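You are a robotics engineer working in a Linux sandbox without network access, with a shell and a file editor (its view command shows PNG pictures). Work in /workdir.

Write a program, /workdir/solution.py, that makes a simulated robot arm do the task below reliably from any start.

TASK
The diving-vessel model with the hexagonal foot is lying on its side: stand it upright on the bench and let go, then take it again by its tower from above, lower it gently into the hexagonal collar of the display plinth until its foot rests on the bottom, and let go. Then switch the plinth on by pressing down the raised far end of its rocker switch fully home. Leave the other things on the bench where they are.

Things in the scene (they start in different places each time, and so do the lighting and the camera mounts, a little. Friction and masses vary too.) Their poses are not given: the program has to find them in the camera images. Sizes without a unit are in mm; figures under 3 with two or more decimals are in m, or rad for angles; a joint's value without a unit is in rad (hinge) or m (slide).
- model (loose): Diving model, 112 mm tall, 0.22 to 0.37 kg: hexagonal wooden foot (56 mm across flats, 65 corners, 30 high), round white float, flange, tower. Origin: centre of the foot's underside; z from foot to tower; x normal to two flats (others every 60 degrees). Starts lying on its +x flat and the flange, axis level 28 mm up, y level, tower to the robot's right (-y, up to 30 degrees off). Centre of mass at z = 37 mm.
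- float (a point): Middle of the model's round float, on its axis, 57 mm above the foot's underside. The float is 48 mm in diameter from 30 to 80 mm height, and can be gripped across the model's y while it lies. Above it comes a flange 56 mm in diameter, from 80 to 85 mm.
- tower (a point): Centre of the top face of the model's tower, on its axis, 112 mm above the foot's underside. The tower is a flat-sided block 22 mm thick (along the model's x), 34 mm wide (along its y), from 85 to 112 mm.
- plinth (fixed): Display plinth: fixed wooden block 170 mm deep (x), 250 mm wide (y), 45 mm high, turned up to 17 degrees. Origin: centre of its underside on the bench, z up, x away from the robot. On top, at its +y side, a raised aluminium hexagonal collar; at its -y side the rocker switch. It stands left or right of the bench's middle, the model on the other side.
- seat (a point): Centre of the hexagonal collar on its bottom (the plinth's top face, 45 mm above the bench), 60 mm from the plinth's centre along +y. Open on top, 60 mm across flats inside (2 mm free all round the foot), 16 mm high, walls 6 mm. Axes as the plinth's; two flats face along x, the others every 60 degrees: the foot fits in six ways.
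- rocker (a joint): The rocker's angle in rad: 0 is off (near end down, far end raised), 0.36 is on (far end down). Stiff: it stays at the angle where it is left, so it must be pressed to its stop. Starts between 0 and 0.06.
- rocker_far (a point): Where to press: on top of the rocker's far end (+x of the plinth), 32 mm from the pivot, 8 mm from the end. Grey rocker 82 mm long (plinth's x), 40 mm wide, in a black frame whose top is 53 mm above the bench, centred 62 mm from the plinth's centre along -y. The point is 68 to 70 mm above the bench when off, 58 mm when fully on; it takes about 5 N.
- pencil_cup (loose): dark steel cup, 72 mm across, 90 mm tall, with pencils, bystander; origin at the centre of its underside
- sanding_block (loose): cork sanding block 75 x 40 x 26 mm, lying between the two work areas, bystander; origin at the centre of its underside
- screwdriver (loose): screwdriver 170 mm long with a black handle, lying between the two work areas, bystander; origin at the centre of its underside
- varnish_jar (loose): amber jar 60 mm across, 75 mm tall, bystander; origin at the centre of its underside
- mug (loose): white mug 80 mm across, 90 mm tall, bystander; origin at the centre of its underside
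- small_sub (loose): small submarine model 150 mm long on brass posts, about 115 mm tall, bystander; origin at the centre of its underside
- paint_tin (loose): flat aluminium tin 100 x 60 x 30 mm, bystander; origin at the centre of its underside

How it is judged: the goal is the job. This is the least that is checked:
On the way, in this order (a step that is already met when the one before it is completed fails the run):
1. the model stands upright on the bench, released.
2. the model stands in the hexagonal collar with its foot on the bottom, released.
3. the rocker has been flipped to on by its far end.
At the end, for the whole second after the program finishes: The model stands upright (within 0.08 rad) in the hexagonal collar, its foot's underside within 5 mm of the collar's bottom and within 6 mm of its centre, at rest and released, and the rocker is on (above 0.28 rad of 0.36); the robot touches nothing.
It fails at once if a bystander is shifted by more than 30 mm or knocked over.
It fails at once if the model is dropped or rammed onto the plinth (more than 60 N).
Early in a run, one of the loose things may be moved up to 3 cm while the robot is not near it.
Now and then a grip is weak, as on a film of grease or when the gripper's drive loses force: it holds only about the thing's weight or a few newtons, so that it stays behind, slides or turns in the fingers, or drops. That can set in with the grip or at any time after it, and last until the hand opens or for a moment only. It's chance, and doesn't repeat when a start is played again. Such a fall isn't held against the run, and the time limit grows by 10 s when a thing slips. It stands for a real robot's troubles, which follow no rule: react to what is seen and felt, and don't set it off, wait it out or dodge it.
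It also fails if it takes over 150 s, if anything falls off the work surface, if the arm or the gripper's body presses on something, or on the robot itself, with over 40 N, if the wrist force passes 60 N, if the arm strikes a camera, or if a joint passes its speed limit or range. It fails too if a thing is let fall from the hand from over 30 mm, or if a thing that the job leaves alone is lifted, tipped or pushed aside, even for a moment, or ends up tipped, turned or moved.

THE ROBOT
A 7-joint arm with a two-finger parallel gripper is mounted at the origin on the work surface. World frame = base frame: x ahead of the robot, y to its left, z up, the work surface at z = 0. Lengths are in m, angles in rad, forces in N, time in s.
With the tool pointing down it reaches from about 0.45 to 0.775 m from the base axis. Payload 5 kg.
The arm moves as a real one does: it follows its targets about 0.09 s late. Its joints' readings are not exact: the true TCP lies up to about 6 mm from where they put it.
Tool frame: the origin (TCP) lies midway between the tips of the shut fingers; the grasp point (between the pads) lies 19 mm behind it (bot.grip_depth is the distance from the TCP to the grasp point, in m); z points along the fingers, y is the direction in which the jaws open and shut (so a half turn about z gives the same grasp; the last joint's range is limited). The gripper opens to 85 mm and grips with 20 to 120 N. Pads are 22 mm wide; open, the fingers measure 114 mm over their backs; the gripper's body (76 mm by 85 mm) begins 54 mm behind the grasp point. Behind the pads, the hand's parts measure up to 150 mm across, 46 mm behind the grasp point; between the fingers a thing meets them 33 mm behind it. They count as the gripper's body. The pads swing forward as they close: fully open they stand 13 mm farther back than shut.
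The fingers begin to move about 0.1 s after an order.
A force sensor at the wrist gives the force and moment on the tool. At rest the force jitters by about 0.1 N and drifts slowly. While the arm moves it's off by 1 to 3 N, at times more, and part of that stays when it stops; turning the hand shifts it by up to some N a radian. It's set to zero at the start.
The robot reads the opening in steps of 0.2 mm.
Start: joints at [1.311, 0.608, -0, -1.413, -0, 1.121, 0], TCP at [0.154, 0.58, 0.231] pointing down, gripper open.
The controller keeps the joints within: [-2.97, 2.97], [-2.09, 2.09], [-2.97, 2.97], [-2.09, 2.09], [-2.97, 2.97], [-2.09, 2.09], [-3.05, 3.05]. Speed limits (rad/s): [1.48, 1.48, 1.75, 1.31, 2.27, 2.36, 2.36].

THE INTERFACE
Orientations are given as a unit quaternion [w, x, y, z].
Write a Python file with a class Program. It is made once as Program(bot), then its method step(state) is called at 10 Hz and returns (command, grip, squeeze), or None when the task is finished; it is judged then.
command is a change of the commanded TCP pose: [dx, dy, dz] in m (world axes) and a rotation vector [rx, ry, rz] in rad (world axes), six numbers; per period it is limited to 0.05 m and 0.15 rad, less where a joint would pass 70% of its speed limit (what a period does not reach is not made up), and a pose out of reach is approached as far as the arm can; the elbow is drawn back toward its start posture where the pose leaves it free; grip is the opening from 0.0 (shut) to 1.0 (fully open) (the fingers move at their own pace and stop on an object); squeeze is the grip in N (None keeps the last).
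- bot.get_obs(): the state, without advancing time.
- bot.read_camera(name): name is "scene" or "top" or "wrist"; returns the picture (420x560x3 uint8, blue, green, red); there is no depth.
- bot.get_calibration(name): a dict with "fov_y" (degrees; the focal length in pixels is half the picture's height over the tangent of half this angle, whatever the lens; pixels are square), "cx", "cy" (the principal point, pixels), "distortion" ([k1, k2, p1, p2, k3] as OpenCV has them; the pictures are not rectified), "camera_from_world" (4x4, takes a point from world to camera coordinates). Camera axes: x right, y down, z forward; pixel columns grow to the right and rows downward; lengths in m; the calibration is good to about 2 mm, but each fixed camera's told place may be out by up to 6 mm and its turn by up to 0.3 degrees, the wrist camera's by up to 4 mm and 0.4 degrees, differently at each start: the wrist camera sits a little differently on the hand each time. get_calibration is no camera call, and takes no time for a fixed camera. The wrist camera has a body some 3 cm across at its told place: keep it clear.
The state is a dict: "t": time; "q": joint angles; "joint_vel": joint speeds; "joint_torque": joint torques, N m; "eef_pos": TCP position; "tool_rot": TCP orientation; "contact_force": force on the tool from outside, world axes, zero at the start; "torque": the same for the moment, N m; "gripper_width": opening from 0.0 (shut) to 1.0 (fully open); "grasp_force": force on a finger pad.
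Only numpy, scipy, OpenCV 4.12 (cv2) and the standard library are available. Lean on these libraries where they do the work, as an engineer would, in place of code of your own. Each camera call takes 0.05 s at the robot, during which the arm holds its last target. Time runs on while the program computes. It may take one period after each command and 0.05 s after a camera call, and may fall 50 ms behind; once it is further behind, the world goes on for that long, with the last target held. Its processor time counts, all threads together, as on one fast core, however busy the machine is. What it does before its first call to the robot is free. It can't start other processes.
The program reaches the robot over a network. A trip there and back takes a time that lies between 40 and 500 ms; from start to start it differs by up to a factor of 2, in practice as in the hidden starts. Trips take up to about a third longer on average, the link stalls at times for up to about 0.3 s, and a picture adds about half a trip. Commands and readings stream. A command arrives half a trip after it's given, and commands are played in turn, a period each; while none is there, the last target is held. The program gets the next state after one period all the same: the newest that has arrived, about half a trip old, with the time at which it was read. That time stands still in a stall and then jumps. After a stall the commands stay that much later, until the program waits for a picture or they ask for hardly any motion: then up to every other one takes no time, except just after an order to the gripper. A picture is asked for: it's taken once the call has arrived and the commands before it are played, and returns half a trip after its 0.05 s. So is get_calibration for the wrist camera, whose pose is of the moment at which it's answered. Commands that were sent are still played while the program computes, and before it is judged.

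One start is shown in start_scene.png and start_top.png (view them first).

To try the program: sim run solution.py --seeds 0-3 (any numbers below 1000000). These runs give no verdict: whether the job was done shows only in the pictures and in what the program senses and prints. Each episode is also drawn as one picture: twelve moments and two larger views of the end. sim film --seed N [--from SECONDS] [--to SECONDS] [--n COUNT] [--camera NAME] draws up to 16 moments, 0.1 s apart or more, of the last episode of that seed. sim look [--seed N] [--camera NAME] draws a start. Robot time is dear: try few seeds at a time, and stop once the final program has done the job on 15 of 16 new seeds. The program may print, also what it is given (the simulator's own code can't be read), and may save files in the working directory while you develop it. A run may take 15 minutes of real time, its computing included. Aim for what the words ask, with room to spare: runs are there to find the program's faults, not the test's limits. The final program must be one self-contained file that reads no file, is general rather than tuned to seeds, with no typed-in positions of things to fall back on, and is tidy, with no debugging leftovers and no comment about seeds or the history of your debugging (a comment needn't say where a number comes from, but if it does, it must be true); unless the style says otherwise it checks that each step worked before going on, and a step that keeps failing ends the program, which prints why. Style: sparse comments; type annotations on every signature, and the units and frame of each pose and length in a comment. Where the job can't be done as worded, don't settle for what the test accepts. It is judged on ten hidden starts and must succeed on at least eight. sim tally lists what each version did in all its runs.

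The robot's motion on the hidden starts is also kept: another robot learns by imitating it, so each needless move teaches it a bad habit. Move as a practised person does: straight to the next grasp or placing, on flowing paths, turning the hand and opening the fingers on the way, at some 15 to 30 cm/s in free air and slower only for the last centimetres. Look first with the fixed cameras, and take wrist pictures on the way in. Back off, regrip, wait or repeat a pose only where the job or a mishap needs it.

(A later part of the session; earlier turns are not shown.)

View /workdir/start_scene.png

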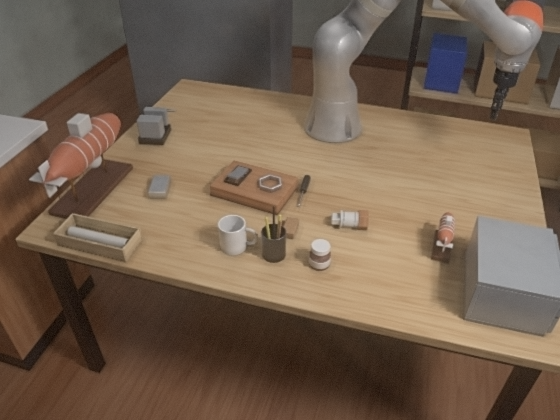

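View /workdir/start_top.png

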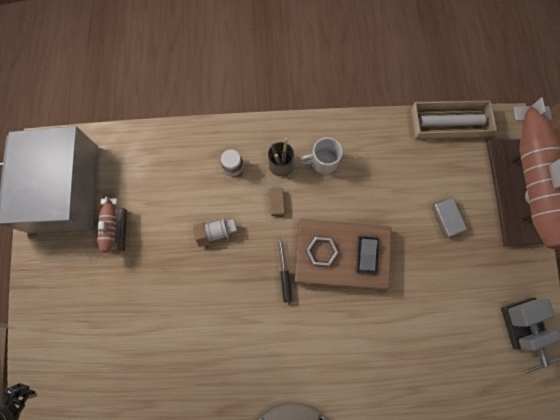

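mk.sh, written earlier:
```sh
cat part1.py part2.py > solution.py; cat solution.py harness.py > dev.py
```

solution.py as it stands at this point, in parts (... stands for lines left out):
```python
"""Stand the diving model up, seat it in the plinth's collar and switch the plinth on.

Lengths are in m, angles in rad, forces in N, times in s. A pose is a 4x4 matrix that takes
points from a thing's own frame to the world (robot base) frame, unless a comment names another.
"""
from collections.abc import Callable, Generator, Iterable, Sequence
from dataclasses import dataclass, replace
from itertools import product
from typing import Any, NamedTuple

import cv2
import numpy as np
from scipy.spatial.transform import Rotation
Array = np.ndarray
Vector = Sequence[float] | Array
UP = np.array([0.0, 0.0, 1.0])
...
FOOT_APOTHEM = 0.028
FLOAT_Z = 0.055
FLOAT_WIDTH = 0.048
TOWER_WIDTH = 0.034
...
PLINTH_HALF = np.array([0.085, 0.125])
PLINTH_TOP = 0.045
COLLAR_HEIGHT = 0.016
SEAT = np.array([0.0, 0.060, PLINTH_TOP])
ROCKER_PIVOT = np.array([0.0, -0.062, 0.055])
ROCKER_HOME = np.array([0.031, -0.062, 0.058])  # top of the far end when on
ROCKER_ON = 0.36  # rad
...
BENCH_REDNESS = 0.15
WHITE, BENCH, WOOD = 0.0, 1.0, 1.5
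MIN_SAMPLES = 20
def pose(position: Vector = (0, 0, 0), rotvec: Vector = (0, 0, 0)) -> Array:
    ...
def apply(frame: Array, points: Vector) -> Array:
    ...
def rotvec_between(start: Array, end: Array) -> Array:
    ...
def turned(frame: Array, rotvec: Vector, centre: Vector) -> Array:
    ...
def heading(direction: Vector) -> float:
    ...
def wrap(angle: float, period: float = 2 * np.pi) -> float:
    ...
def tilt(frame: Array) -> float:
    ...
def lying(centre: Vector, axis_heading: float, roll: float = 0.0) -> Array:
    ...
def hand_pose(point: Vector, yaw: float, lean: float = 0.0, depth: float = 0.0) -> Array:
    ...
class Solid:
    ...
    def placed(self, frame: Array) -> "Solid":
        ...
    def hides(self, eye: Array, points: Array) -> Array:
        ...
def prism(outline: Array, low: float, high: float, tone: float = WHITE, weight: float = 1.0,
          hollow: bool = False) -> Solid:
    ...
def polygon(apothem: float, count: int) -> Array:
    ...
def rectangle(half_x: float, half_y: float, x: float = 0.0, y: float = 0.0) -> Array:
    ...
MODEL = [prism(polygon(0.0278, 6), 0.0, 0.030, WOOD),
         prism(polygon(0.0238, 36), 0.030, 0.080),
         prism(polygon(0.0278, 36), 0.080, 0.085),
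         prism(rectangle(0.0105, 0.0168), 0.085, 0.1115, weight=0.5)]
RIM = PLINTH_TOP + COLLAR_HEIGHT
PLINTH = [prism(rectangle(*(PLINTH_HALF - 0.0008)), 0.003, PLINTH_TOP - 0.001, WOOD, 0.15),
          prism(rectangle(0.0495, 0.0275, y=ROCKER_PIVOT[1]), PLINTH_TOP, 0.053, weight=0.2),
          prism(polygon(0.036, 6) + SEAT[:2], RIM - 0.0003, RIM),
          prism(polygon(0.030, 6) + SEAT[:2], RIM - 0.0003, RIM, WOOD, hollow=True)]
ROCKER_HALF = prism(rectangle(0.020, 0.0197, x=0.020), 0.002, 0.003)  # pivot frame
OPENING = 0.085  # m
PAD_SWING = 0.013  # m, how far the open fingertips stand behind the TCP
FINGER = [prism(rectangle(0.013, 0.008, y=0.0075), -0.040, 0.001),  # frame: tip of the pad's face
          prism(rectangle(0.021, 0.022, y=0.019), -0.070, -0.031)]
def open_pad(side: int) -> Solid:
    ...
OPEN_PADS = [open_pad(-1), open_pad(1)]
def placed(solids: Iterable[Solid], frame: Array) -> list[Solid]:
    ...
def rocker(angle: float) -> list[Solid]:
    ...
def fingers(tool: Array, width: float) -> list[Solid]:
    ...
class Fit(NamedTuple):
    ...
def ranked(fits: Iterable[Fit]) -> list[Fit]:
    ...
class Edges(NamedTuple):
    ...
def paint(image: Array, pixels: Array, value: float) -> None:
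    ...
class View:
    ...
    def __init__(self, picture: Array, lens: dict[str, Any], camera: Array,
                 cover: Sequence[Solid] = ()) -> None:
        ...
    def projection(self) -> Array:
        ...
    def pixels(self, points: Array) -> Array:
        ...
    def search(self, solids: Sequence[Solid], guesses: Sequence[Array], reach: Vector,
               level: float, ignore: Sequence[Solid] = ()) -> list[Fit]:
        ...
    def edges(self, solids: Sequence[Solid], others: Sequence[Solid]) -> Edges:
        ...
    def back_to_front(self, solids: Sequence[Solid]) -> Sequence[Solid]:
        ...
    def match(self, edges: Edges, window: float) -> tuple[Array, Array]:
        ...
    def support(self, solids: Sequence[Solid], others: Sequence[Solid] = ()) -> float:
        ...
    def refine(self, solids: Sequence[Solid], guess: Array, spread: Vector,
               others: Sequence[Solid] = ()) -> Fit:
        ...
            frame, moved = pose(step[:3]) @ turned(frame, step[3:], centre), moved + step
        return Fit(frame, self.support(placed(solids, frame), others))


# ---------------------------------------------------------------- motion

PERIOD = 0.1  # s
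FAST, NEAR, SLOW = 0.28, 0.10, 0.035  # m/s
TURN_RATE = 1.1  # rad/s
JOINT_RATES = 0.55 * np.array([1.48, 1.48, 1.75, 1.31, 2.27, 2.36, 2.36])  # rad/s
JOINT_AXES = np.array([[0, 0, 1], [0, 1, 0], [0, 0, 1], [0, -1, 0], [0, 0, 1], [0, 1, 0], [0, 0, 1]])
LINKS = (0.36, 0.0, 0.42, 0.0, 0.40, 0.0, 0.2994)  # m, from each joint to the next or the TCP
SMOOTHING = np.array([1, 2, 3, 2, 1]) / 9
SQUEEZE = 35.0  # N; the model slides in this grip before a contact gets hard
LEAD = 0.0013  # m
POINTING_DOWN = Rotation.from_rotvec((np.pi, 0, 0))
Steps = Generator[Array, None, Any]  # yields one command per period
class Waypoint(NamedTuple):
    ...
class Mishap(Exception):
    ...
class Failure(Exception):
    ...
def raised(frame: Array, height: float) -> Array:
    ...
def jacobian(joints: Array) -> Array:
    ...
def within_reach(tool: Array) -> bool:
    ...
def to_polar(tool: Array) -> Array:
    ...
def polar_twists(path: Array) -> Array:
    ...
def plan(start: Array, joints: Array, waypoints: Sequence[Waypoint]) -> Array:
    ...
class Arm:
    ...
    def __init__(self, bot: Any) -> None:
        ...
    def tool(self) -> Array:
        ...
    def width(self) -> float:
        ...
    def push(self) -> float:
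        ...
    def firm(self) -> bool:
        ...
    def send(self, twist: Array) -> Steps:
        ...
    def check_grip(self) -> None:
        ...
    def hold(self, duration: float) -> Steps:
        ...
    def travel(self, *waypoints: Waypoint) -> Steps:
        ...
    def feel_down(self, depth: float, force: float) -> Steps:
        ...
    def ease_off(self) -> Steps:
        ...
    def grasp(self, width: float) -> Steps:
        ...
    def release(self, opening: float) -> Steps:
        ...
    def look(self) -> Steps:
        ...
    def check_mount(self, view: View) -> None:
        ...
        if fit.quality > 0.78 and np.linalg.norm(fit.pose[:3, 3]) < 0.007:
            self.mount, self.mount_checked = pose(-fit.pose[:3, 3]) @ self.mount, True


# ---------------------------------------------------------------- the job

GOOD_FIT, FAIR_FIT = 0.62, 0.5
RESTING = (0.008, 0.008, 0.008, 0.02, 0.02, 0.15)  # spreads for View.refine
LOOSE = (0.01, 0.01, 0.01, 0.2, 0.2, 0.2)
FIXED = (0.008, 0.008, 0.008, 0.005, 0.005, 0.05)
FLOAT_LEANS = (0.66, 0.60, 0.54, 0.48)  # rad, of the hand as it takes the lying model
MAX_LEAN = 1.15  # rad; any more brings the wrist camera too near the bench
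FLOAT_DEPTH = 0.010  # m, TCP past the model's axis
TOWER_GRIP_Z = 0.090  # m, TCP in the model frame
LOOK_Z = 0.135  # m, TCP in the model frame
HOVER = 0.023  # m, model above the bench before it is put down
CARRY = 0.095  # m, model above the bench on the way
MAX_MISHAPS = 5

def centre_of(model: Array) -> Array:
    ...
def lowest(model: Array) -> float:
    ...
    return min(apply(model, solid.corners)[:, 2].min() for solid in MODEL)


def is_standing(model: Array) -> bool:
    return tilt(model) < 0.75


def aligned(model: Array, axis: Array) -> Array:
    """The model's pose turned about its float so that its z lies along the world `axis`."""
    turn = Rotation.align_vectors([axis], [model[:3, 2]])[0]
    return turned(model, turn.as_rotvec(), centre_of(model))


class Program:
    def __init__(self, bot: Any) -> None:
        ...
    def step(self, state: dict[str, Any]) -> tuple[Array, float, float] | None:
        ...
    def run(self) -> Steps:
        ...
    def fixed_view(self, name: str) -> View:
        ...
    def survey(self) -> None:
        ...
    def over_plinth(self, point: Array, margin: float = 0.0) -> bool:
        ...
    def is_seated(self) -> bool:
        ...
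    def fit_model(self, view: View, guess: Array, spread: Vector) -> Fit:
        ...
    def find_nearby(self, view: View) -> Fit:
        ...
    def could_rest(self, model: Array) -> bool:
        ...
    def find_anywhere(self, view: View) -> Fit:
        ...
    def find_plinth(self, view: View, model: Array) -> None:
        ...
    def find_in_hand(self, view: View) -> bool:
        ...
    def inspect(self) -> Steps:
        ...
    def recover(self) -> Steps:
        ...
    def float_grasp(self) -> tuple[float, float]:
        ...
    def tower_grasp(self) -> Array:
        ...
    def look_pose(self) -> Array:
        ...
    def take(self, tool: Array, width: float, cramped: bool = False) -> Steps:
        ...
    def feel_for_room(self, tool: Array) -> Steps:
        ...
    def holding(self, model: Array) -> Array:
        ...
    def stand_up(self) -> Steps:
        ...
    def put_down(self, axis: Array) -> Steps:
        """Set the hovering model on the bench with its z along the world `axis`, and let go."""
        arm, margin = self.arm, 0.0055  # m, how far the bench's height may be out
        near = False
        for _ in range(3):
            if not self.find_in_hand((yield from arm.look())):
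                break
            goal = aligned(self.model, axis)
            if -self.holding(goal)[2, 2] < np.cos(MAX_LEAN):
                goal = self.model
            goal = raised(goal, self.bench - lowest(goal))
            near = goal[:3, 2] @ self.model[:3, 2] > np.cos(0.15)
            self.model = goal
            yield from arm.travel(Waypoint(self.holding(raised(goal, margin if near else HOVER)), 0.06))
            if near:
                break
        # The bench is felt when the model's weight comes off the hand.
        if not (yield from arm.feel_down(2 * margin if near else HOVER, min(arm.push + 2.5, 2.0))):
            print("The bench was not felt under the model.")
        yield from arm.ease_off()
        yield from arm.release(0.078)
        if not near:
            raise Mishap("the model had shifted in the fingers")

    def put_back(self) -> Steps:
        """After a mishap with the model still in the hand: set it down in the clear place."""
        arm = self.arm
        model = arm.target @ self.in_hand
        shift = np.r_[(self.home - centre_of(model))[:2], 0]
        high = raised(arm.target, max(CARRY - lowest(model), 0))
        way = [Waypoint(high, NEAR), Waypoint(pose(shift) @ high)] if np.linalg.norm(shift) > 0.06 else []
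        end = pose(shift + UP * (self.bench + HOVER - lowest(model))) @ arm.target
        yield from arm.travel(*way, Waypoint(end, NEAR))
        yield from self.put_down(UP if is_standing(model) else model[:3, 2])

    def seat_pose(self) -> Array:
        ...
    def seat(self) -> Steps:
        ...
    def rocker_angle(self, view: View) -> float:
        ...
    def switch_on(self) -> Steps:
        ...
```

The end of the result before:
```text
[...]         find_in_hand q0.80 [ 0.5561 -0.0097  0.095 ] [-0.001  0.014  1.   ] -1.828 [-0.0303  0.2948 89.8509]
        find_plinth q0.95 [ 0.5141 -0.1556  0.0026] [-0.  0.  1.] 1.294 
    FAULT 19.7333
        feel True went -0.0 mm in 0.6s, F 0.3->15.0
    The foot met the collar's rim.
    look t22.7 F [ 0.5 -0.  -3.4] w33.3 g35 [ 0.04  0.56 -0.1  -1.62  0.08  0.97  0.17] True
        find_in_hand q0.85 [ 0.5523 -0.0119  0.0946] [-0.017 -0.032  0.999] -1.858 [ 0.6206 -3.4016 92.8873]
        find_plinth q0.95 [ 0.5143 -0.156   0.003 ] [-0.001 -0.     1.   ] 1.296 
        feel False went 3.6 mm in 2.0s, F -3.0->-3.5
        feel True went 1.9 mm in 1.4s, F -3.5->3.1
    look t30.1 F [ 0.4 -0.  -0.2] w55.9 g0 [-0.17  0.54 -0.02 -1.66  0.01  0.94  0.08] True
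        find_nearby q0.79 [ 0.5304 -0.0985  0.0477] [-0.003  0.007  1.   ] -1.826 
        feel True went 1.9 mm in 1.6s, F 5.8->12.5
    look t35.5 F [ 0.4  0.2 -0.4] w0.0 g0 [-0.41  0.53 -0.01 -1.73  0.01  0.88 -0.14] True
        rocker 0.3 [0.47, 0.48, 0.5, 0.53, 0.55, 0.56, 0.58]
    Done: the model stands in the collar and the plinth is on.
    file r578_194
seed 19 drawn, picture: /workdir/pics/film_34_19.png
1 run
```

```bash
cd /workdir; python3 - <<'E'
def rep(a,b):
    global s
    assert a in s,a
    s=s.replace(a,b)
s=open('part2.py').read()
rep("MAX_LEAN = 1.15  # rad; any more brings the wrist camera too near the bench\n","")
rep('''            if -self.holding(goal)[2, 2] < np.cos(MAX_LEAN):
                goal = self.model
''','''            if lean_of(self.holding(goal)) > max(lean_of(arm.tool) + 0.12, 0.8):
                goal = self.model  # straightening it would bring the hand too near the bench
''')
rep("def aligned(",'''def lean_of(tool: Array) -> float:
    """Angle (rad) of the fingers from straight down."""
    return np.pi - tilt(tool)


def aligned(''')
a=s.index("        shift = np.r_[(self.home");b=s.index("        yield from self.put_down(UP if")
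s=s[:a]+'''        end = raised(arm.target, self.bench + HOVER - lowest(model))
        way = [Waypoint(end, NEAR)]
        shift = np.r_[(self.home - centre_of(model))[:2], 0]
        if np.linalg.norm(shift) > 0.07:
            high = raised(end, CARRY - HOVER)
            way = [Waypoint(high, NEAR), Waypoint(pose(shift) @ high), Waypoint(pose(shift) @ end, NEAR)]
        yield from arm.travel(*way)
'''+s[b:]
rep("FAST, NEAR, SLOW","FAST, NEAR, SLOW")
rep("# spreads for View.refine","# spreads for View.refine: m, then rad, world axes")
rep("points from","points from") if False else None
open('part2.py','w').write(s)
E
sh mk.sh; awk 'length>110{print FILENAME": "FNR": "length}' solution.py; sed -n '/^# -* motion/,$p' solution.py
```

```text
solution.py: 711: 117
solution.py: 868: 134
solution.py: 929: 116
solution.py: 971: 111
# ---------------------------------------------------------------- motion

PERIOD = 0.1  # s
FAST, NEAR, SLOW = 0.28, 0.10, 0.035  # m/s
TURN_RATE = 1.1  # rad/s
JOINT_RATES = 0.55 * np.array([1.48, 1.48, 1.75, 1.31, 2.27, 2.36, 2.36])  # rad/s
JOINT_AXES = np.array([[0, 0, 1], [0, 1, 0], [0, 0, 1], [0, -1, 0], [0, 0, 1], [0, 1, 0], [0, 0, 1]])
LINKS = (0.36, 0.0, 0.42, 0.0, 0.40, 0.0, 0.2994)  # m, from each joint to the next or the TCP
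SMOOTHING = np.array([1, 2, 3, 2, 1]) / 9
SQUEEZE = 35.0  # N; the model slides in this grip before a contact gets hard
LEAD = 0.0013  # m
POINTING_DOWN = Rotation.from_rotvec((np.pi, 0, 0))

Steps = Generator[Array, None, Any]  # yields one command per period


class Waypoint(NamedTuple):
    tool: Array  # TCP pose
    speed: float = FAST  # m/s on the way there


class Mishap(Exception):
    """A step did not work; the model is looked for again and the job taken up from there."""


class Failure(Exception):
    """The job cannot be finished."""


def raised(frame: Array, height: float) -> Array:
    """The pose moved up by `height` (m)."""
    return pose(UP * height) @ frame


def jacobian(joints: Array) -> Array:
    """TCP twist (m, rad, world axes) per rad of each joint."""
    frame, axes, origins = np.eye(4), [], []
    for angle, axis, link in zip(joints, JOINT_AXES, LINKS):
        axes.append(frame[:3, :3] @ axis)
        origins.append(frame[:3, 3])
        frame = frame @ pose(rotvec=axis * angle)
        frame[:3, 3] += frame[:3, 2] * link
    return np.c_[np.cross(axes, frame[:3, 3] - np.array(origins)), axes].T


def within_reach(tool: Array) -> bool:
    """Whether the elbow can bend as far, or as little, as this TCP pose asks."""
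    return 0.425 < np.linalg.norm(apply(tool, -UP * LINKS[6]) - UP * LINKS[0]) < 0.79


def to_polar(tool: Array) -> Array:
    """TCP pose as radius (m), azimuth (rad), height (m), hand yaw from the radial direction (rad)
    and lean (rotation vector). Straight lines in these stay within the arm's reach and range."""
    x, y, z = tool[:3, 3]
    azimuth = heading((x, y))
    local = Rotation.from_rotvec(-UP * azimuth) * Rotation.from_matrix(tool[:3, :3]) * POINTING_DOWN
    quaternion = local.as_quat()
    yaw = wrap(2 * np.arctan2(quaternion[2], quaternion[3]))
    return np.r_[np.hypot(x, y), azimuth, z, yaw, (Rotation.from_rotvec(-UP * yaw) * local).as_rotvec()]


def polar_twists(path: Array) -> Array:
    """Changes of position (m) and rotation vectors (rad), world axes, between polar poses."""
    radius, azimuth, height, yaw = path[:, :4].T
    positions = np.c_[radius * np.cos(azimuth), radius * np.sin(azimuth), height]
    turns = Rotation.from_rotvec(np.outer(azimuth + yaw, UP)) * Rotation.from_rotvec(path[:, 4:])
    return np.c_[np.diff(positions, axis=0), (turns[1:] * turns[:-1].inv()).as_rotvec()]


def plan(start: Array, joints: Array, waypoints: Sequence[Waypoint]) -> Array:
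    """Commands for one rounded path from TCP pose `start`, within the joints' speed limits."""
    path, times = [to_polar(start)], [0.0]
    for tool, speed in waypoints:
        end = to_polar(tool)
        count = int(np.abs((end - path[-1]) / ([0.03, 0.05, 0.03] + [0.08] * 4)).max()) + 1
        leg = np.linspace(path[-1], end, count + 1)
        for twist in polar_twists(leg):
            change = np.linalg.lstsq(jacobian(joints), twist, rcond=0.01)[0]
            joints = joints + change
            times.append(times[-1] + max(np.linalg.norm(twist[:3]) / speed, 1e-3,
                                         np.linalg.norm(twist[3:]) / TURN_RATE,
                                         np.abs(change / JOINT_RATES).max()))
        path.extend(leg[1:])
    ticks = np.arange(1 - len(SMOOTHING), np.ceil(times[-1] / PERIOD) + len(SMOOTHING)) * PERIOD
    return polar_twists(np.column_stack([np.convolve(np.interp(ticks, times, values), SMOOTHING, "valid")
                                         for values in np.transpose(path)]))


class Arm:
    """Moves, grips and takes wrist pictures; poses are in the world frame as the joints read it."""

    def __init__(self, bot: Any) -> None:
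        self.bot = bot
        self.lens = bot.get_calibration("wrist")
        self.state = bot.get_obs()
        self.target = self.tool  # commanded TCP pose
        self.mount = np.linalg.inv(self.lens["camera_from_world"] @ self.tool)  # tool frame
        self.mount_checked = False
        self.opening = OPENING  # m
        self.held_width: float | None = None  # m
        self.lift_off: Array | None = None  # m, where the TCP took hold, until it has left there

    @property
    def tool(self) -> Array:
        turn = Rotation.from_quat(np.roll(self.state["tool_rot"], -1))
        return pose(self.state["eef_pos"], turn.as_rotvec())

    @property
    def width(self) -> float:
        return self.state["gripper_width"] * OPENING

    @property
    def push(self) -> float:
        """Upward force on the hand, N."""
        return float(self.state["contact_force"][2])

    @property
    def firm(self) -> bool:
        return self.state["grasp_force"] > 0.65 * SQUEEZE

    def send(self, twist: Array) -> Steps:
        self.target = pose(twist[:3]) @ turned(self.target, twist[3:], self.target[:3, 3])
        yield twist
        self.check_grip()

    def check_grip(self) -> None:
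        """Stop if the held model is gone, or if the grip weakens as it is lifted."""
        if self.held_width is None:
            return
        if self.width < self.held_width - (0.012 if self.firm else 0.004):
            self.held_width = None
            raise Mishap("the model slipped out of the fingers")
        if self.lift_off is None or np.linalg.norm(self.state["eef_pos"] - self.lift_off) > 0.012:
            self.lift_off = None
        elif not self.firm:
            self.lift_off = None
            raise Mishap("the grip has gone weak")

    def hold(self, duration: float) -> Steps:
        for _ in range(round(duration / PERIOD)):
            yield from self.send(np.zeros(6))

    def travel(self, *waypoints: Waypoint) -> Steps:
        for twist in plan(self.target, self.state["q"], waypoints):
            yield from self.send(twist)

    def feel_down(self, depth: float, force: float) -> Steps:
        """Creep down by up to `depth` (m); return whether the upward force passed `force` (N).

        The readings come late and contacts are stiff, so the command never runs more than LEAD
        ahead of what has been felt.
        """
        start, stuck = self.target[2, 3], 0
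        while (height := self.tool[2, 3]) > start - depth:
            if self.push > force:
                return True
            step = float(np.clip(LEAD - min(height, start) + self.target[2, 3], 0, LEAD / 4.5))
            stuck = stuck + 1 if step < 2e-5 else 0
            if stuck > 15:
                self.target, stuck = self.tool, 0
            yield from self.send(np.r_[-UP * step, 0, 0, 0])
        return self.push > force

    def ease_off(self) -> Steps:
        """Take back what was commanded beyond the height at which the contact was felt."""
        yield from self.send(np.r_[UP * (self.tool[2, 3] - self.target[2, 3]), 0, 0, 0])

    def grasp(self, width: float) -> Steps:
        """Close on something `width` (m) wide, and check the grip."""
        self.opening = 0.0
        for _ in range(20):
            yield from self.hold(PERIOD)
            if self.firm or self.width < width - 0.010:
                break
        if abs(self.width - width) > 0.010:
            raise Mishap("the fingers missed the model")
        if not self.firm:
            raise Mishap("the grip is weak")
        self.held_width, self.lift_off = width, self.state["eef_pos"]

    def release(self, opening: float) -> Steps:
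        """Open to `opening` (m) and give the pads time to come clear."""
        self.opening, self.held_width = opening, None
        yield from self.hold(0.4)

    def look(self) -> Steps:
        """Let the lagging arm arrive and return the wrist camera's view."""
        yield from self.hold(0.2)
        picture = self.bot.read_camera("wrist")
        self.state = self.bot.get_obs()
        self.target = tool = self.tool
        self.check_grip()
        if not self.mount_checked and self.width > OPENING - 0.001:
            self.check_mount(View(picture, self.lens, self.mount))
        return View(picture, self.lens, tool @ self.mount, fingers(tool, self.width))

    def check_mount(self, view: View) -> None:
        """Correct the camera's place on the hand by where `view` (tool frame) shows the open pads."""
        fit = ranked(view.refine(OPEN_PADS, pose(start), [0.01] * 3 + [1e-4] * 3)
                     for start in product((-0.002, 0.002), repeat=3))[0]
        if fit.quality > 0.78 and np.linalg.norm(fit.pose[:3, 3]) < 0.007:
            self.mount, self.mount_checked = pose(-fit.pose[:3, 3]) @ self.mount, True


# ---------------------------------------------------------------- the job

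GOOD_FIT, FAIR_FIT = 0.62, 0.5
RESTING = (0.008, 0.008, 0.008, 0.02, 0.02, 0.15)  # spreads for View.refine: m, then rad, world axes
LOOSE = (0.01, 0.01, 0.01, 0.2, 0.2, 0.2)
FIXED = (0.008, 0.008, 0.008, 0.005, 0.005, 0.05)
FLOAT_LEANS = (0.66, 0.60, 0.54, 0.48)  # rad, of the hand as it takes the lying model
FLOAT_DEPTH = 0.010  # m, TCP past the model's axis
TOWER_GRIP_Z = 0.090  # m, TCP in the model frame
LOOK_Z = 0.135  # m, TCP in the model frame
HOVER = 0.023  # m, model above the bench before it is put down
CARRY = 0.095  # m, model above the bench on the way
MAX_MISHAPS = 5


def centre_of(model: Array) -> Array:
    """World point (m) on the model's axis where the float is gripped."""
    return apply(model, UP * FLOAT_Z)


def lowest(model: Array) -> float:
    """World height (m) of the model's lowest point."""
    return min(apply(model, solid.corners)[:, 2].min() for solid in MODEL)


def is_standing(model: Array) -> bool:
    return tilt(model) < 0.75


def lean_of(tool: Array) -> float:
    """Angle (rad) of the fingers from straight down."""
    return np.pi - tilt(tool)


def aligned(model: Array, axis: Array) -> Array:
    """The model's pose turned about its float so that its z lies along the world `axis`."""
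    turn = Rotation.align_vectors([axis], [model[:3, 2]])[0]
    return turned(model, turn.as_rotvec(), centre_of(model))


class Program:
    def __init__(self, bot: Any) -> None:
        self.bot = bot
        self.arm = Arm(bot)
        self.model = self.plinth = pose()  # latest estimates
        self.home = np.zeros(3)  # m, world: where the float was found, a clear place on the bench
        self.bench = 0.0  # m, the bench's height as the arm reads it
        self.in_hand = pose()  # the model's pose in the tool frame
        self.steps = self.run()

    def step(self, state: dict[str, Any]) -> tuple[Array, float, float] | None:
        self.arm.state = state
        try:
            command = next(self.steps)
        except StopIteration:
            return None
        except Failure as failure:
            print(f"Gave up: {failure}.")
            return None
        return command, self.arm.opening / OPENING, SQUEEZE

    def run(self) -> Steps:
        self.survey()
        lost, mishaps = False, 0
        for _ in range(4 * MAX_MISHAPS):
            try:
                if lost:
                    yield from self.recover()
                    lost = False
                yield from self.inspect()
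                if self.is_seated():
                    yield from self.switch_on()
                    print("Done: the model stands in the collar and the plinth is on.")
                    return
                if is_standing(self.model):
                    yield from self.seat()
                else:
                    yield from self.stand_up()
            except Mishap as mishap:
                print(f"At {self.arm.state['t']:.1f} s: {mishap}.")
                lost, mishaps = True, mishaps + 1
                if mishaps > MAX_MISHAPS:
                    raise Failure(f"too many mishaps, the last being that {mishap}") from mishap
        raise Failure("the model does not stay where it is put")

    # Finding things.

    def fixed_view(self, name: str) -> View:
        lens = self.bot.get_calibration(name)
        return View(self.bot.read_camera(name), lens, np.linalg.inv(lens["camera_from_world"]))

    def survey(self) -> None:
        """Find the plinth and the lying model anywhere in the arm's reach, from above."""
        middle, reach = np.array([0.6, 0.0, 0.0]), (0.18, 0.38)  # m, world
        for _ in range(3):
            view = self.fixed_view("top")
            plinth = view.search(PLINTH, [pose(middle, UP * yaw) for yaw in np.arange(-0.32, 0.33, 0.04)],
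                                 reach, 0.05)[0]
            model = view.search(MODEL, [lying(middle + UP * FOOT_APOTHEM, yaw - np.pi / 2)
                                        for yaw in np.arange(-0.7, 0.71, 0.1)], reach, 0.03)[0]
            if min(plinth.quality, model.quality) > 0.55:
                self.plinth, self.model, self.home = plinth.pose, model.pose, centre_of(model.pose)
                return
        raise Failure("the top camera does not show both the model and the plinth")

    def over_plinth(self, point: Array, margin: float = 0.0) -> bool:
        local = apply(np.linalg.inv(self.plinth), point)
        return bool((np.abs(local[:2]) < PLINTH_HALF + margin).all())

    def is_seated(self) -> bool:
        offset = apply(np.linalg.inv(self.plinth), self.model[:3, 3]) - SEAT
        return bool(np.linalg.norm(offset) < 0.006 and tilt(self.model) < 0.07)

    def fit_model(self, view: View, guess: Array, spread: Vector) -> Fit:
        near = self.over_plinth(centre_of(guess), 0.12)
        return view.refine(MODEL, guess, spread, placed(PLINTH, self.plinth) if near else ())

    def find_nearby(self, view: View) -> Fit:
        """The model, if it rests as believed or has been shifted a few centimetres."""
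        centre = centre_of(self.model)
        fit = self.fit_model(view, self.model, RESTING)
        if fit.quality > GOOD_FIT and is_standing(self.model):
            return fit
        guesses = [turned(self.model, UP * yaw, centre) for yaw in np.arange(-0.4, 0.41, 0.1)]
        match = view.search(MODEL, guesses, (0.05, 0.05), centre[2])[0]
        return ranked([fit, self.fit_model(view, match.pose, RESTING)])[0]

    def could_rest(self, model: Array) -> bool:
        """Whether the pose is neither sunk into the bench or the plinth nor up in the air."""
        centre, top = centre_of(model), self.bench + PLINTH_TOP
        floor = top if self.over_plinth(centre, -0.02) else self.bench
        ceiling = top + 0.025 if self.over_plinth(centre, 0.03) else self.bench + 0.005
        return floor - 0.009 < lowest(model) < ceiling + 0.009

    def find_anywhere(self, view: View) -> Fit:
< truncated lines 344-348 >
...fits = []
        for floor in (self.bench, self.bench + PLINTH_TOP + 0.005):
            spot = eye + axis * (floor - eye[2]) / axis[2]
            standing = [view.search(MODEL, [pose(spot + shift)], (0.06, 0.06), floor + 0.06, switch)[0]
                        for shift in shifts]
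            fallen = view.search(MODEL, [lying(spot + UP * FOOT_APOTHEM, yaw) for yaw in np.arange(24) * np.pi / 12],
                                 (0.2, 0.2), floor + 0.03, switch)
            for matches in (standing, fallen):
                matches = [match for match in ranked(matches) if self.could_rest(match.pose)]
                fits += [self.fit_model(view, match.pose, LOOSE) for match in matches[:3]]
        # The tower does not show the foot's six-fold symmetry, so each roll is tried.
        fits = [self.fit_model(view, fit.pose @ pose(rotvec=UP * roll), LOOSE)
                for fit in ranked(fits)[:2] for roll in np.arange(6) * np.pi / 6]
        return ranked([Fit(self.model, 0.0), *(fit for fit in fits if self.could_rest(fit.pose))])[0]

    def find_plinth(self, view: View, model: Array) -> None:
        others = placed(MODEL, model)
        guess = raised(self.plinth, self.bench - self.plinth[2, 3])
        fit = view.refine(PLINTH, guess, FIXED, others)
        if fit.quality < 0.88:
            starts = [pose((x, y, 0)) @ guess for x in (-0.012, 0, 0.012) for y in (-0.012, 0, 0.012)]
            fit = ranked([fit, *(view.refine(PLINTH, start, FIXED, others) for start in starts)])[0]
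        if fit.quality < FAIR_FIT:
            raise Mishap("the plinth is not to be seen")
        self.plinth = fit.pose

    def find_in_hand(self, view: View) -> bool:
        """Update the held model's pose; return whether it was recognised."""
        tool = self.arm.tool
        expected, pinch = tool @ self.in_hand, apply(tool, -UP * FLOAT_DEPTH)
        fit = self.fit_model(view, expected, (0.005, 0.005, 0.005, 0.06, 0.06, 0.06))
        if fit.quality < GOOD_FIT:
            slipped = [turned(raised(expected, -slide), tool[:3, 1] * swing, pinch)
                       for slide in (0, 0.008, 0.016) for swing in np.arange(-0.9, 0.91, 0.3)]
            fit = ranked([fit, *(self.fit_model(view, guess, LOOSE) for guess in slipped)])[0]
        if fit.quality < FAIR_FIT:
            return False
        self.model, self.in_hand = fit.pose, np.linalg.inv(tool) @ fit.pose
        return True

    def inspect(self) -> Steps:
        """Go to just short of the next grasp and measure the model's pose."""
        for _ in range(3):
            believed, way = self.model, [Waypoint(self.look_pose())]
            _, _, rise, turn = (to_polar(way[0].tool) - to_polar(self.arm.target))[:4]
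            if rise > 0.02 and abs(turn) > 0.5:
                way.insert(0, Waypoint(raised(self.arm.target, rise)))
            yield from self.arm.travel(*way)
            view = yield from self.arm.look()
            fit = self.find_nearby(view)
            if fit.quality < GOOD_FIT:
                fit = ranked([fit, self.find_anywhere(view)])[0]
            if fit.quality < FAIR_FIT:
                break
            self.model = fit.pose
            if abs(lowest(self.model)) < 0.015:
                self.bench = centre_of(self.model)[2] - (FLOAT_Z if is_standing(self.model) else FOOT_APOTHEM)
            if (np.linalg.norm(centre_of(self.model) - centre_of(believed)) < 0.05
                    and self.model[:3, 2] @ believed[:3, 2] > 0.85):
                return
            yield from self.arm.travel(Waypoint(raised(self.arm.target, 0.05)))
        raise Mishap("the model is not where it should be")

    def recover(self) -> Steps:
        """Get the hand empty and clear, and look for the model from higher up."""
        arm = self.arm
        spot = arm.tool[:3, 3]
        if arm.held_width is not None:
            yield from self.put_back()
            return
        if arm.width > 0.015:
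            yield from arm.release(OPENING)
        arm.opening = OPENING
        if is_standing(self.model) and np.linalg.norm(spot - apply(self.model, UP * TOWER_GRIP_Z)) < 0.04:
            return
        yaw = heading(arm.target[:3, 3]) + np.clip(to_polar(arm.target)[3], -1.8, 1.8)
        for place, height in ((spot, 0.22), ((spot + self.home) / 2, 0.32), (self.plinth[:3, 3], 0.32)):
            above = hand_pose(np.r_[place[:2], height], yaw)
            yield from arm.travel(Waypoint(raised(arm.target, np.clip(0.16 - arm.target[2, 3], 0, 0.04))),
                                  Waypoint(above))
            fit = self.find_anywhere((yield from arm.look()))
            if fit.quality > FAIR_FIT:
                self.model = fit.pose
                return
        raise Failure("the model cannot be found")

    # Choosing grasps.

    def float_grasp(self) -> tuple[float, float]:
        """Hand yaw and lean (rad) for the lying model. No lean means that it must be laid straight first."""
        centre, yaw = centre_of(self.model), heading(-self.model[:3, 2])
        local = wrap(yaw - heading(centre))
        if np.linalg.norm(centre - self.home) < 0.07 and 0.4 < local < 2.7:
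            for lean in FLOAT_LEANS:
                if within_reach(raised(hand_pose(centre, yaw, lean, FLOAT_DEPTH), 0.015)):
                    return yaw, lean
        return heading(centre) + wrap(local, np.pi), 0.0

    def tower_grasp(self) -> Array:
        """TCP pose across the tower's width, the way round that asks less of the wrist."""
        model = self.model if tilt(self.model) > 0.07 else aligned(self.model, UP)
        options = [model @ hand_pose(UP * TOWER_GRIP_Z, yaw) for yaw in (0, np.pi)]
        now = to_polar(self.arm.target)[3]
        return min(options, key=lambda tool: abs(to_polar(tool)[3] - 0.5 * now))

    def look_pose(self) -> Array:
        if is_standing(self.model):
            return self.tower_grasp() @ pose(UP * (TOWER_GRIP_Z - LOOK_Z))
        yaw, lean = self.float_grasp()
        point = centre_of(self.model) + UP * 0.075 + self.model[:3, 2] * 0.04 * lean
        return hand_pose(point, yaw, 0.65 * lean)

    # Doing the job.

    def take(self, tool: Array, width: float, cramped: bool = False) -> Steps:
        """Come down to TCP pose `tool` and close on a part of the model `width` (m) wide.

        Where other things may be in the fingers' way, the last centimetre is felt.
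        """
        arm = self.arm
        if not within_reach(tool):
            raise Failure("the model is out of reach")
        arm.opening = width + 0.020
        if cramped:
            tool = yield from self.feel_for_room(tool)
        else:
            yield from arm.travel(Waypoint(raised(tool, 0.025), 0.2), Waypoint(tool, NEAR))
        self.in_hand = np.linalg.inv(tool) @ self.model
        yield from arm.grasp(width)

    def feel_for_room(self, tool: Array) -> Steps:
        """Lower the fingers at or near TCP pose `tool`, along the float; return the pose reached."""
        arm = self.arm
        reach = arm.opening / 2 + 0.012  # m, to the fingertips' backs
        for shift in (0.0, -0.012, 0.012):
            place = pose(self.model[:3, 2] * shift) @ tool
            tips = apply(place, [(x, y, 0) for x in (-0.011, 0.011) for y in (-reach, reach)])
            if any(tip[2] < PLINTH_TOP and self.over_plinth(tip) for tip in tips):
                continue
            yield from arm.travel(Waypoint(raised(place, 0.03), 0.2), Waypoint(raised(place, 0.012), NEAR))
            if not (yield from arm.feel_down(0.012, arm.push + 5.0)):
                yield from arm.travel(Waypoint(raised(place, 0.002), SLOW))
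                return arm.target
            yield from arm.travel(Waypoint(raised(place, 0.03), NEAR))
        raise Failure("there is no room for the fingers beside the fallen model")

    def holding(self, model: Array) -> Array:
        """TCP pose that puts the held model at pose `model`."""
        return model @ np.linalg.inv(self.in_hand)

    def stand_up(self) -> Steps:
        """Take the float with the hand leaning one way, and stand the model up as it leans the other.

        A model that has fallen awkwardly is only laid straight, where it was first found.
        """
        yaw, lean = self.float_grasp()
        centre = centre_of(self.model)
        tool = hand_pose(centre, yaw, lean, FLOAT_DEPTH)
        yield from self.take(tool, FLOAT_WIDTH, cramped=not lean)
        if lean:
            axis = UP
            yaw = heading(centre) + np.clip(wrap(yaw - heading(centre)), 1.6, 1.95)
            end = hand_pose(np.r_[apply(self.model, UP * 0.08)[:2], self.bench + HOVER + FLOAT_Z], yaw, lean - np.pi / 2, FLOAT_DEPTH)
            way = [Waypoint(raised(tool, 0.035), 0.15)]
        else:
            yaw, side = heading(self.home) + np.pi / 2, np.sign(-tool[:3, 0] @ self.model[:3, 2])
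            axis = -np.array([np.cos(yaw), np.sin(yaw), 0])
            end = hand_pose(self.home + UP * (self.bench + HOVER), yaw + (side < 0) * np.pi, 0.0, FLOAT_DEPTH)
            way = [Waypoint(raised(step, CARRY + FOOT_APOTHEM - step[2, 3]), 0.2) for step in (tool, end)]
        yield from self.arm.travel(*way, Waypoint(end))
        yield from self.put_down(axis)

    def put_down(self, axis: Array) -> Steps:
        """Set the hovering model on the bench with its z along the world `axis`, and let go."""
        arm, margin = self.arm, 0.0055  # m, how far the bench's height may be out
        near = False
        for _ in range(3):
            if not self.find_in_hand((yield from arm.look())):
                break
            goal = aligned(self.model, axis)
            if lean_of(self.holding(goal)) > max(lean_of(arm.tool) + 0.12, 0.8):
                goal = self.model  # straightening it would bring the hand too near the bench
            goal = raised(goal, self.bench - lowest(goal))
            near = goal[:3, 2] @ self.model[:3, 2] > np.cos(0.15)
            self.model = goal
            yield from arm.travel(Waypoint(self.holding(raised(goal, margin if near else HOVER)), 0.06))
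            if near:
                break
        # The bench is felt when the model's weight comes off the hand.
        if not (yield from arm.feel_down(2 * margin if near else HOVER, min(arm.push + 2.5, 2.0))):
            print("The bench was not felt under the model.")
        yield from arm.ease_off()
        yield from arm.release(0.078)
        if not near:
            raise Mishap("the model had shifted in the fingers")

    def put_back(self) -> Steps:
        """After a mishap with the model still in the hand: set it down in the clear place."""
        arm = self.arm
        model = arm.target @ self.in_hand
        end = raised(arm.target, self.bench + HOVER - lowest(model))
        way = [Waypoint(end, NEAR)]
        shift = np.r_[(self.home - centre_of(model))[:2], 0]
        if np.linalg.norm(shift) > 0.07:
            high = raised(end, CARRY - HOVER)
            way = [Waypoint(high, NEAR), Waypoint(pose(shift) @ high), Waypoint(pose(shift) @ end, NEAR)]
        yield from arm.travel(*way)
        yield from self.put_down(UP if is_standing(model) else model[:3, 2])

    def seat_pose(self) -> Array:
        """Of the six ways the held model fits the collar, the one with tool x along the plinth's x."""
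        options = [self.plinth @ pose(SEAT, UP * yaw) for yaw in np.arange(6) * np.pi / 3]
        return max(options, key=lambda model: self.holding(model)[:3, 0] @ self.plinth[:3, 0])

    def seat(self) -> Steps:
        """Take the tower from above, carry the model over and lower it into the collar."""
        arm, margin = self.arm, 0.0015  # m, how far the collar's height may be out
        tool = self.tower_grasp()
        yield from self.take(tool, TOWER_WIDTH)
        # The model stops short of the collar, so that the picture shows the two side by side.
        side = np.sign((self.model[:3, 3] - self.seat_pose()[:3, 3]) @ self.plinth[:3, 1])
        beside = pose(self.plinth[:3, 1] * side * 0.085 + UP * (CARRY - PLINTH_TOP))
        climb = max(CARRY - 0.02 - self.model[2, 3], 0.03)
        yield from arm.travel(Waypoint(raised(tool, climb), 0.2), Waypoint(beside @ self.holding(self.seat_pose())))
        for _ in range(3):
            view = yield from arm.look()
            if not self.find_in_hand(view):
                raise Mishap("the model has shifted in the fingers")
            self.find_plinth(view, self.model)
            goal = self.holding(self.seat_pose())
            yield from arm.travel(Waypoint(raised(goal, COLLAR_HEIGHT + 0.018), 0.2),
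                                  Waypoint(raised(goal, COLLAR_HEIGHT + 0.008), NEAR),
                                  Waypoint(raised(goal, COLLAR_HEIGHT + margin), SLOW))
            if not (yield from arm.feel_down(2 * margin + 0.0005, arm.push + 4.0)):
                yield from arm.travel(Waypoint(raised(goal, margin), SLOW))
                if not (yield from arm.feel_down(margin + 0.004, arm.push + 2.0)):
                    print("The collar's bottom was not felt.")
                yield from arm.ease_off()
                self.model = self.seat_pose()
                yield from arm.release(TOWER_WIDTH + 0.022)
                return
            print("The foot met the collar's rim.")
            yield from arm.travel(Waypoint(raised(goal, COLLAR_HEIGHT + 0.02), NEAR), Waypoint(beside @ goal))
        raise Mishap("the foot does not go into the collar")

    def rocker_angle(self, view: View) -> float:
        """The rocker's angle (rad) that best explains the picture."""
        model = placed(MODEL, self.model)
        plinth = view.refine(PLINTH, self.plinth, np.divide(FIXED, 4), model).pose
        others = placed(PLINTH[:2], plinth) + model
        return max(np.linspace(0, ROCKER_ON, 7),
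                   key=lambda angle: view.support(placed(rocker(angle), plinth), others))

    def switch_on(self) -> Steps:
        """Press the rocker's far end to its stop with the shut fingertips, and back away."""
        arm, margin = self.arm, 0.003  # m, how far the stop's height may be out
        arm.opening = 0.0
        for _ in range(3):
            free = arm.push
            home = self.plinth @ hand_pose(ROCKER_HOME, 0.0)
            clear = pose((home - arm.target)[:3, 3] * (0.6, 0.6, 0)) @ arm.target
            yield from arm.travel(Waypoint(clear), Waypoint(raised(home, 0.06)),
                                  Waypoint(raised(home, 0.02), 0.15), Waypoint(raised(home, margin), SLOW))
            stopped = yield from arm.feel_down(margin + 0.007, free + 12.0)
            yield from arm.travel(Waypoint(raised(home, 0.025), NEAR),
                                  Waypoint(self.plinth @ hand_pose(ROCKER_PIVOT + (-0.02, 0, 0.11), 0.0), 0.2))
            if self.rocker_angle((yield from arm.look())) > 0.2 and stopped:
                return
            print("The rocker is not fully home.")
        raise Failure("the rocker does not stay on")
```

```bash
cd /workdir; python3 - <<'E'
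def rep(a,b):
    global s
    assert a in s,a
    s=s.replace(a,b)
s=open('part2.py').read()
a=s.index("    def fixed_view");b=s.index("    def survey")
s=s[:a]+s[b:]
rep('''        for _ in range(3):
            view = self.fixed_view("top")
''','''        lens = self.bot.get_calibration("top")
        for _ in range(3):
            view = View(self.bot.read_camera("top"), lens, np.linalg.inv(lens["camera_from_world"]))
''')
rep('''        if is_standing(self.model) and np.linalg.norm(spot - apply(self.model, UP * TOWER_GRIP_Z)) < 0.04:
            return
''','''        height, slack = (TOWER_GRIP_Z, 0.04) if is_standing(self.model) else (FLOAT_Z, 0.02)  # m
        if np.linalg.norm(spot - apply(self.model, UP * height)) < slack:
            return  # the model has stayed behind where it was
''')
rep('''            fallen = view.search(MODEL, [lying(spot + UP * FOOT_APOTHEM, yaw) for yaw in np.arange(24) * np.pi / 12],
                                 (0.2, 0.2), floor + 0.03, switch)
''','''            guesses = [lying(spot + UP * FOOT_APOTHEM, yaw) for yaw in np.arange(24) * np.pi / 12]
            fallen = view.search(MODEL, guesses, (0.2, 0.2), floor + 0.03, switch)
''')
rep('''            end = hand_pose(np.r_[apply(self.model, UP * 0.08)[:2], self.bench + HOVER + FLOAT_Z], yaw, lean - np.pi / 2, FLOAT_DEPTH)
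''','''            place = np.r_[apply(self.model, UP * 0.08)[:2], self.bench + HOVER + FLOAT_Z]  # m, world
            end = hand_pose(place, yaw, lean - np.pi / 2, FLOAT_DEPTH)
''')
rep("0.2), Waypoint(beside @ self","0.2),\n                              Waypoint(beside @ self")
rep('''ROCKER_PIVOT + (-0.02, 0, 0.11), 0.0), 0.2))''','''ROCKER_LOOK, 0.0), 0.2))''')
rep("HOVER = 0.023","ROCKER_LOOK = ROCKER_PIVOT + (-0.02, 0, 0.11)  # m, TCP in the plinth frame\nHOVER = 0.023")
rep("LEAD = 0.0013  # m","LEAD = 0.0013  # m, see Arm.feel_down")
rep("    def look_pose(self) -> Array:\n",'    def look_pose(self) -> Array:\n        """TCP pose on the way to the next grasp from which the whole model is in view."""\n')
rep("    def find_plinth(self, view: View, model: Array) -> None:\n",'    def find_plinth(self, view: View, model: Array) -> None:\n        """Update the plinth\'s pose from a view in which the model is at pose `model`."""\n')
rep("margin: float = 0.0) -> bool:\n",'margin: float = 0.0) -> bool:\n        """Whether a world point (m) is within `margin` (m) of the plinth\'s outline."""\n')
rep("    def width(self) -> float:\n",'    def width(self) -> float:\n        """Measured opening, m."""\n')
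rep("    def tool(self) -> Array:\n",'    def tool(self) -> Array:\n        """Measured TCP pose."""\n')
rep("    def send(self, twist: Array) -> Steps:\n",'    def send(self, twist: Array) -> Steps:\n        """Command one period\'s change of TCP pose (m, rad, world axes)."""\n')
open('part2.py','w').write(s)
E
sh mk.sh; wc -l part1.py solution.py; grep -n '^def \|^class \|^[A-Z_]* =' part1.py; sed -n 95,215p part1.py
```

```text
  360 part1.py
  982 solution.py
 1342 total
17:UP = np.array([0.0, 0.0, 1.0])
20:FOOT_APOTHEM = 0.028
21:FLOAT_Z = 0.055
22:FLOAT_WIDTH = 0.048
23:TOWER_WIDTH = 0.034
25:PLINTH_HALF = np.array([0.085, 0.125])
26:PLINTH_TOP = 0.045
27:COLLAR_HEIGHT = 0.016
28:SEAT = np.array([0.0, 0.060, PLINTH_TOP])
29:ROCKER_PIVOT = np.array([0.0, -0.062, 0.055])
30:ROCKER_HOME = np.array([0.031, -0.062, 0.058])  # top of the far end when on
31:ROCKER_ON = 0.36  # rad
34:BENCH_REDNESS = 0.15
36:MIN_SAMPLES = 20
41:def pose(position: Vector = (0, 0, 0), rotvec: Vector = (0, 0, 0)) -> Array:
49:def apply(frame: Array, points: Vector) -> Array:
54:def rotvec_between(start: Array, end: Array) -> Array:
59:def turned(frame: Array, rotvec: Vector, centre: Vector) -> Array:
64:def heading(direction: Vector) -> float:
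69:def wrap(angle: float, period: float = 2 * np.pi) -> float:
73:def tilt(frame: Array) -> float:
78:def lying(centre: Vector, axis_heading: float, roll: float = 0.0) -> Array:
84:def hand_pose(point: Vector, yaw: float, lean: float = 0.0, depth: float = 0.0) -> Array:
96:class Solid:
121:def prism(outline: Array, low: float, high: float, tone: float = WHITE, weight: float = 1.0,
143:def polygon(apothem: float, count: int) -> Array:
149:def rectangle(half_x: float, half_y: float, x: float = 0.0, y: float = 0.0) -> Array:
155:MODEL = [prism(polygon(0.0278, 6), 0.0, 0.030, WOOD),
159:RIM = PLINTH_TOP + COLLAR_HEIGHT
160:PLINTH = [prism(rectangle(*(PLINTH_HALF - 0.0008)), 0.003, PLINTH_TOP - 0.001, WOOD, 0.15),
164:ROCKER_HALF = prism(rectangle(0.020, 0.0197, x=0.020), 0.002, 0.003)  # pivot frame
165:OPENING = 0.085  # m
166:PAD_SWING = 0.013  # m, how far the open fingertips stand behind the TCP
167:FINGER = [prism(rectangle(0.013, 0.008, y=0.0075), -0.040, 0.001),  # frame: tip of the pad's face
171:def open_pad(side: int) -> Solid:
178:OPEN_PADS = [open_pad(-1), open_pad(1)]
181:def placed(solids: Iterable[Solid], frame: Array) -> list[Solid]:
185:def rocker(angle: float) -> list[Solid]:
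191:def fingers(tool: Array, width: float) -> list[Solid]:
200:class Fit(NamedTuple):
205:def ranked(fits: Iterable[Fit]) -> list[Fit]:
209:class Edges(NamedTuple):
217:def paint(image: Array, pixels: Array, value: float) -> None:
222:class View:
@dataclass
class Solid:
    """Convex prism with points sampled along its edges; lengths in m, in its owner's frame."""
    corners: Array
    planes: Array  # rows [normal, offset]: inside is normal . p < offset
    edges: Array  # per sample: point, tangent, normals of the two faces that meet there
    smooth: Array  # per sample: shows only as an outline
    tone: float
    weight: float

    def placed(self, frame: Array) -> "Solid":
        normals = self.planes[:, :3] @ frame[:3, :3].T
        planes = np.c_[normals, self.planes[:, 3] + normals @ frame[:3, 3]]
        edges = self.edges @ frame[:3, :3].T
        edges[:, 0] += frame[:3, 3]
        return Solid(apply(frame, self.corners), planes, edges, self.smooth, self.tone, self.weight)

    def hides(self, eye: Array, points: Array) -> Array:
        """Which of the lines of sight from `eye` to `points` pass through the solid."""
        normals = self.planes[:, :3]
        rate = (points - eye) @ normals.T
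        cut = (self.planes[:, 3] - 2e-4 - normals @ eye) / np.where(rate == 0, 1e-12, rate)
        enter = np.where(rate < 0, cut, 0).max(1)
        return enter < np.where(rate >= 0, cut, 1).min(1).clip(max=1)


def prism(outline: Array, low: float, high: float, tone: float = WHITE, weight: float = 1.0,
          hollow: bool = False) -> Solid:
    """Anticlockwise xy `outline` drawn from z = `low` to `high` (m); a hollow one is a hole."""
    bottom, top = (np.c_[outline, np.full(len(outline), z)] for z in (low, high))
    sides = np.cross(np.roll(top, -1, 0) - top, UP)
    sides /= np.linalg.norm(sides, axis=1, keepdims=True)
    planes = np.vstack([np.c_[sides, (sides * top).sum(1)], [0, 0, 1, high], [0, 0, -1, -low]])
    if hollow:
        sides, planes = -sides, np.array([[0.0, 0.0, 1.0, -1.0]])
    edges, smooth = [], []
    for i, side in enumerate(sides):
        for a, b, other, is_smooth in ((top[i], top[(i + 1) % len(top)], UP, False),
                                       (bottom[i], bottom[(i + 1) % len(top)], -UP, False),
                                       (bottom[i], top[i], sides[i - 1], len(top) > 6)):
            length = np.linalg.norm(b - a)
            count = int(np.clip(length / 0.003, 1, 24))
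            for share in (np.arange(count) + 1) / (count + 1):
                edges.append([a + share * (b - a), (b - a) / length, side, other])
                smooth.append(is_smooth)
    return Solid(np.vstack([bottom, top]), planes, np.array(edges), np.array(smooth), tone, weight)


def polygon(apothem: float, count: int) -> Array:
    """Regular outline (m) with a flat facing x."""
    angles = (np.arange(count) + 0.5) * 2 * np.pi / count
    return apothem / np.cos(np.pi / count) * np.c_[np.cos(angles), np.sin(angles)]


def rectangle(half_x: float, half_y: float, x: float = 0.0, y: float = 0.0) -> Array:
    """Outline (m) centred at x, y."""
    return np.array([[1, 1], [-1, 1], [-1, -1], [1, -1]]) * (half_x, half_y) + (x, y)


# Outlines are drawn a little under size, as the things' edges are rounded.
MODEL = [prism(polygon(0.0278, 6), 0.0, 0.030, WOOD),
         prism(polygon(0.0238, 36), 0.030, 0.080),
         prism(polygon(0.0278, 36), 0.080, 0.085),
         prism(rectangle(0.0105, 0.0168), 0.085, 0.1115, weight=0.5)]
RIM = PLINTH_TOP + COLLAR_HEIGHT
PLINTH = [prism(rectangle(*(PLINTH_HALF - 0.0008)), 0.003, PLINTH_TOP - 0.001, WOOD, 0.15),
          prism(rectangle(0.0495, 0.0275, y=ROCKER_PIVOT[1]), PLINTH_TOP, 0.053, weight=0.2),
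          prism(polygon(0.036, 6) + SEAT[:2], RIM - 0.0003, RIM),
          prism(polygon(0.030, 6) + SEAT[:2], RIM - 0.0003, RIM, WOOD, hollow=True)]
ROCKER_HALF = prism(rectangle(0.020, 0.0197, x=0.020), 0.002, 0.003)  # pivot frame
OPENING = 0.085  # m
PAD_SWING = 0.013  # m, how far the open fingertips stand behind the TCP
FINGER = [prism(rectangle(0.013, 0.008, y=0.0075), -0.040, 0.001),  # frame: tip of the pad's face
          prism(rectangle(0.021, 0.022, y=0.019), -0.070, -0.031)]


def open_pad(side: int) -> Solid:
    """Face of a fully open pad (tool frame), with the edges that the wrist camera sees outlined."""
    pad = prism(rectangle(0.011, 0.0001, y=side * 0.043), -0.040, -0.015)
    outlined = (pad.edges[:, 0, 0] < 0.009) & (pad.edges[:, 0, 2] > -0.039)
    return replace(pad, edges=pad.edges[outlined], smooth=pad.smooth[outlined])


OPEN_PADS = [open_pad(-1), open_pad(1)]


def placed(solids: Iterable[Solid], frame: Array) -> list[Solid]:
    return [solid.placed(frame) for solid in solids]


def rocker(angle: float) -> list[Solid]:
    """The two halves of the V-shaped rocker in the plinth frame, at joint `angle` (rad)."""
    return [ROCKER_HALF.placed(pose(ROCKER_PIVOT, (0, angle - ROCKER_ON, 0))),
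            ROCKER_HALF.placed(pose(ROCKER_PIVOT, (0, angle, 0)) @ pose(rotvec=UP * np.pi))]


def fingers(tool: Array, width: float) -> list[Solid]:
    """Envelope of the fingers in the world, for TCP pose `tool` and opening `width` (m)."""
    tip = pose((0, width / 2, -PAD_SWING * (width / OPENING) ** 2.5))
    return [solid for turn in (0, np.pi)
            for solid in placed(FINGER, tool @ pose(rotvec=UP * turn) @ tip)]


# ---------------------------------------------------------------- vision

class Fit(NamedTuple):
    pose: Array
    quality: float  # 0 to 1


def ranked(fits: Iterable[Fit]) -> list[Fit]:
    return sorted(fits, key=lambda fit: -fit.quality)


class Edges(NamedTuple):
    points: Array  # m, world
    pixels: Array
    normals: Array  # unit vectors in the picture
    rise: Array  # sign of the tone's expected step along the normal
    weights: Array
```

```bash
cd /workdir; python3 - <<'E'
s=open('part1.py').read()
a=s.index("def rotvec_between");b=s.index("def turned");s=s[:a]+s[b:]
s=s.replace("import Callable, ","import ")
a=s.index("def lying");b=s.index("def hand_pose")
s=s[:a]+'''def lying(centre: Vector, axis_heading: float) -> Array:
    """Pose of a lying model from its float's centre (m, world) and its axis' heading (rad)."""
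    return pose(centre, UP * axis_heading) @ pose(rotvec=(0, np.pi / 2, 0)) @ pose(-UP * FLOAT_Z)


'''+s[b:]
open('part1.py','w').write(s)
E
sh mk.sh; sim run solution.py --seeds 100-107
```

```text
seed 100: ran (36.88 s, 0.14 s of it while the program computed)
  peaks (forces smoothed over 0.04 s; joint_speed as a share of its limit): {'wrist_N': 24.03, 'joint_speed': 0.57}
  printed:
    Done: the model stands in the collar and the plinth is on.
seed 101: ran (40.89 s, 0.09 s of it while the program computed)
  peaks (forces smoothed over 0.04 s; joint_speed as a share of its limit): {'wrist_N': 32.24, 'joint_speed': 0.56}
  printed:
    Done: the model stands in the collar and the plinth is on.
seed 102: ran (38.29 s, 0.2 s of it while the program computed)
  peaks (forces smoothed over 0.04 s; joint_speed as a share of its limit): {'wrist_N': 24.3, 'joint_speed': 0.57}
  printed:
    Done: the model stands in the collar and the plinth is on.
seed 103: ran (32.89 s, 0.08 s of it while the program computed)
  peaks (forces smoothed over 0.04 s; joint_speed as a share of its limit): {'wrist_N': 33.49, 'joint_speed': 0.56}
  printed:
    Done: the model stands in the collar and the plinth is on.
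seed 104: ran (34.81 s, 0.15 s of it while the program computed)
  peaks (forces smoothed over 0.04 s; joint_speed as a share of its limit): {'wrist_N': 29.77, 'joint_speed': 0.57}
  printed:
    Done: the model stands in the collar and the plinth is on.
seed 105: ran (41.88 s, 0.15 s of it while the program computed)
  peaks (forces smoothed over 0.04 s; joint_speed as a share of its limit): {'wrist_N': 24.69, 'joint_speed': 0.56}
  printed:
    Done: the model stands in the collar and the plinth is on.
seed 106: ran (32.36 s, 0.09 s of it while the program computed)
  peaks (forces smoothed over 0.04 s; joint_speed as a share of its limit): {'wrist_N': 26.87, 'joint_speed': 0.56}
  printed:
    Done: the model stands in the collar and the plinth is on.
seed 107: ran (39.27 s, 0.14 s of it while the program computed)
  peaks (forces smoothed over 0.04 s; joint_speed as a share of its limit): {'wrist_N': 23.65, 'joint_speed': 0.56}
  printed:
    Done: the model stands in the collar and the plinth is on.
seed 100 drawn, picture: /workdir/pics/film_42_100.png
seed 101 drawn, picture: /workdir/pics/film_42_101.png
seed 102 drawn, picture: /workdir/pics/film_42_102.png
seed 103 drawn, picture: /workdir/pics/film_42_103.png
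seed 104 drawn, picture: /workdir/pics/film_42_104.png
seed 105 drawn, picture: /workdir/pics/film_42_105.png
seed 106 drawn, picture: /workdir/pics/film_42_106.png
seed 107 drawn, picture: /workdir/pics/film_42_107.png
8 run
```

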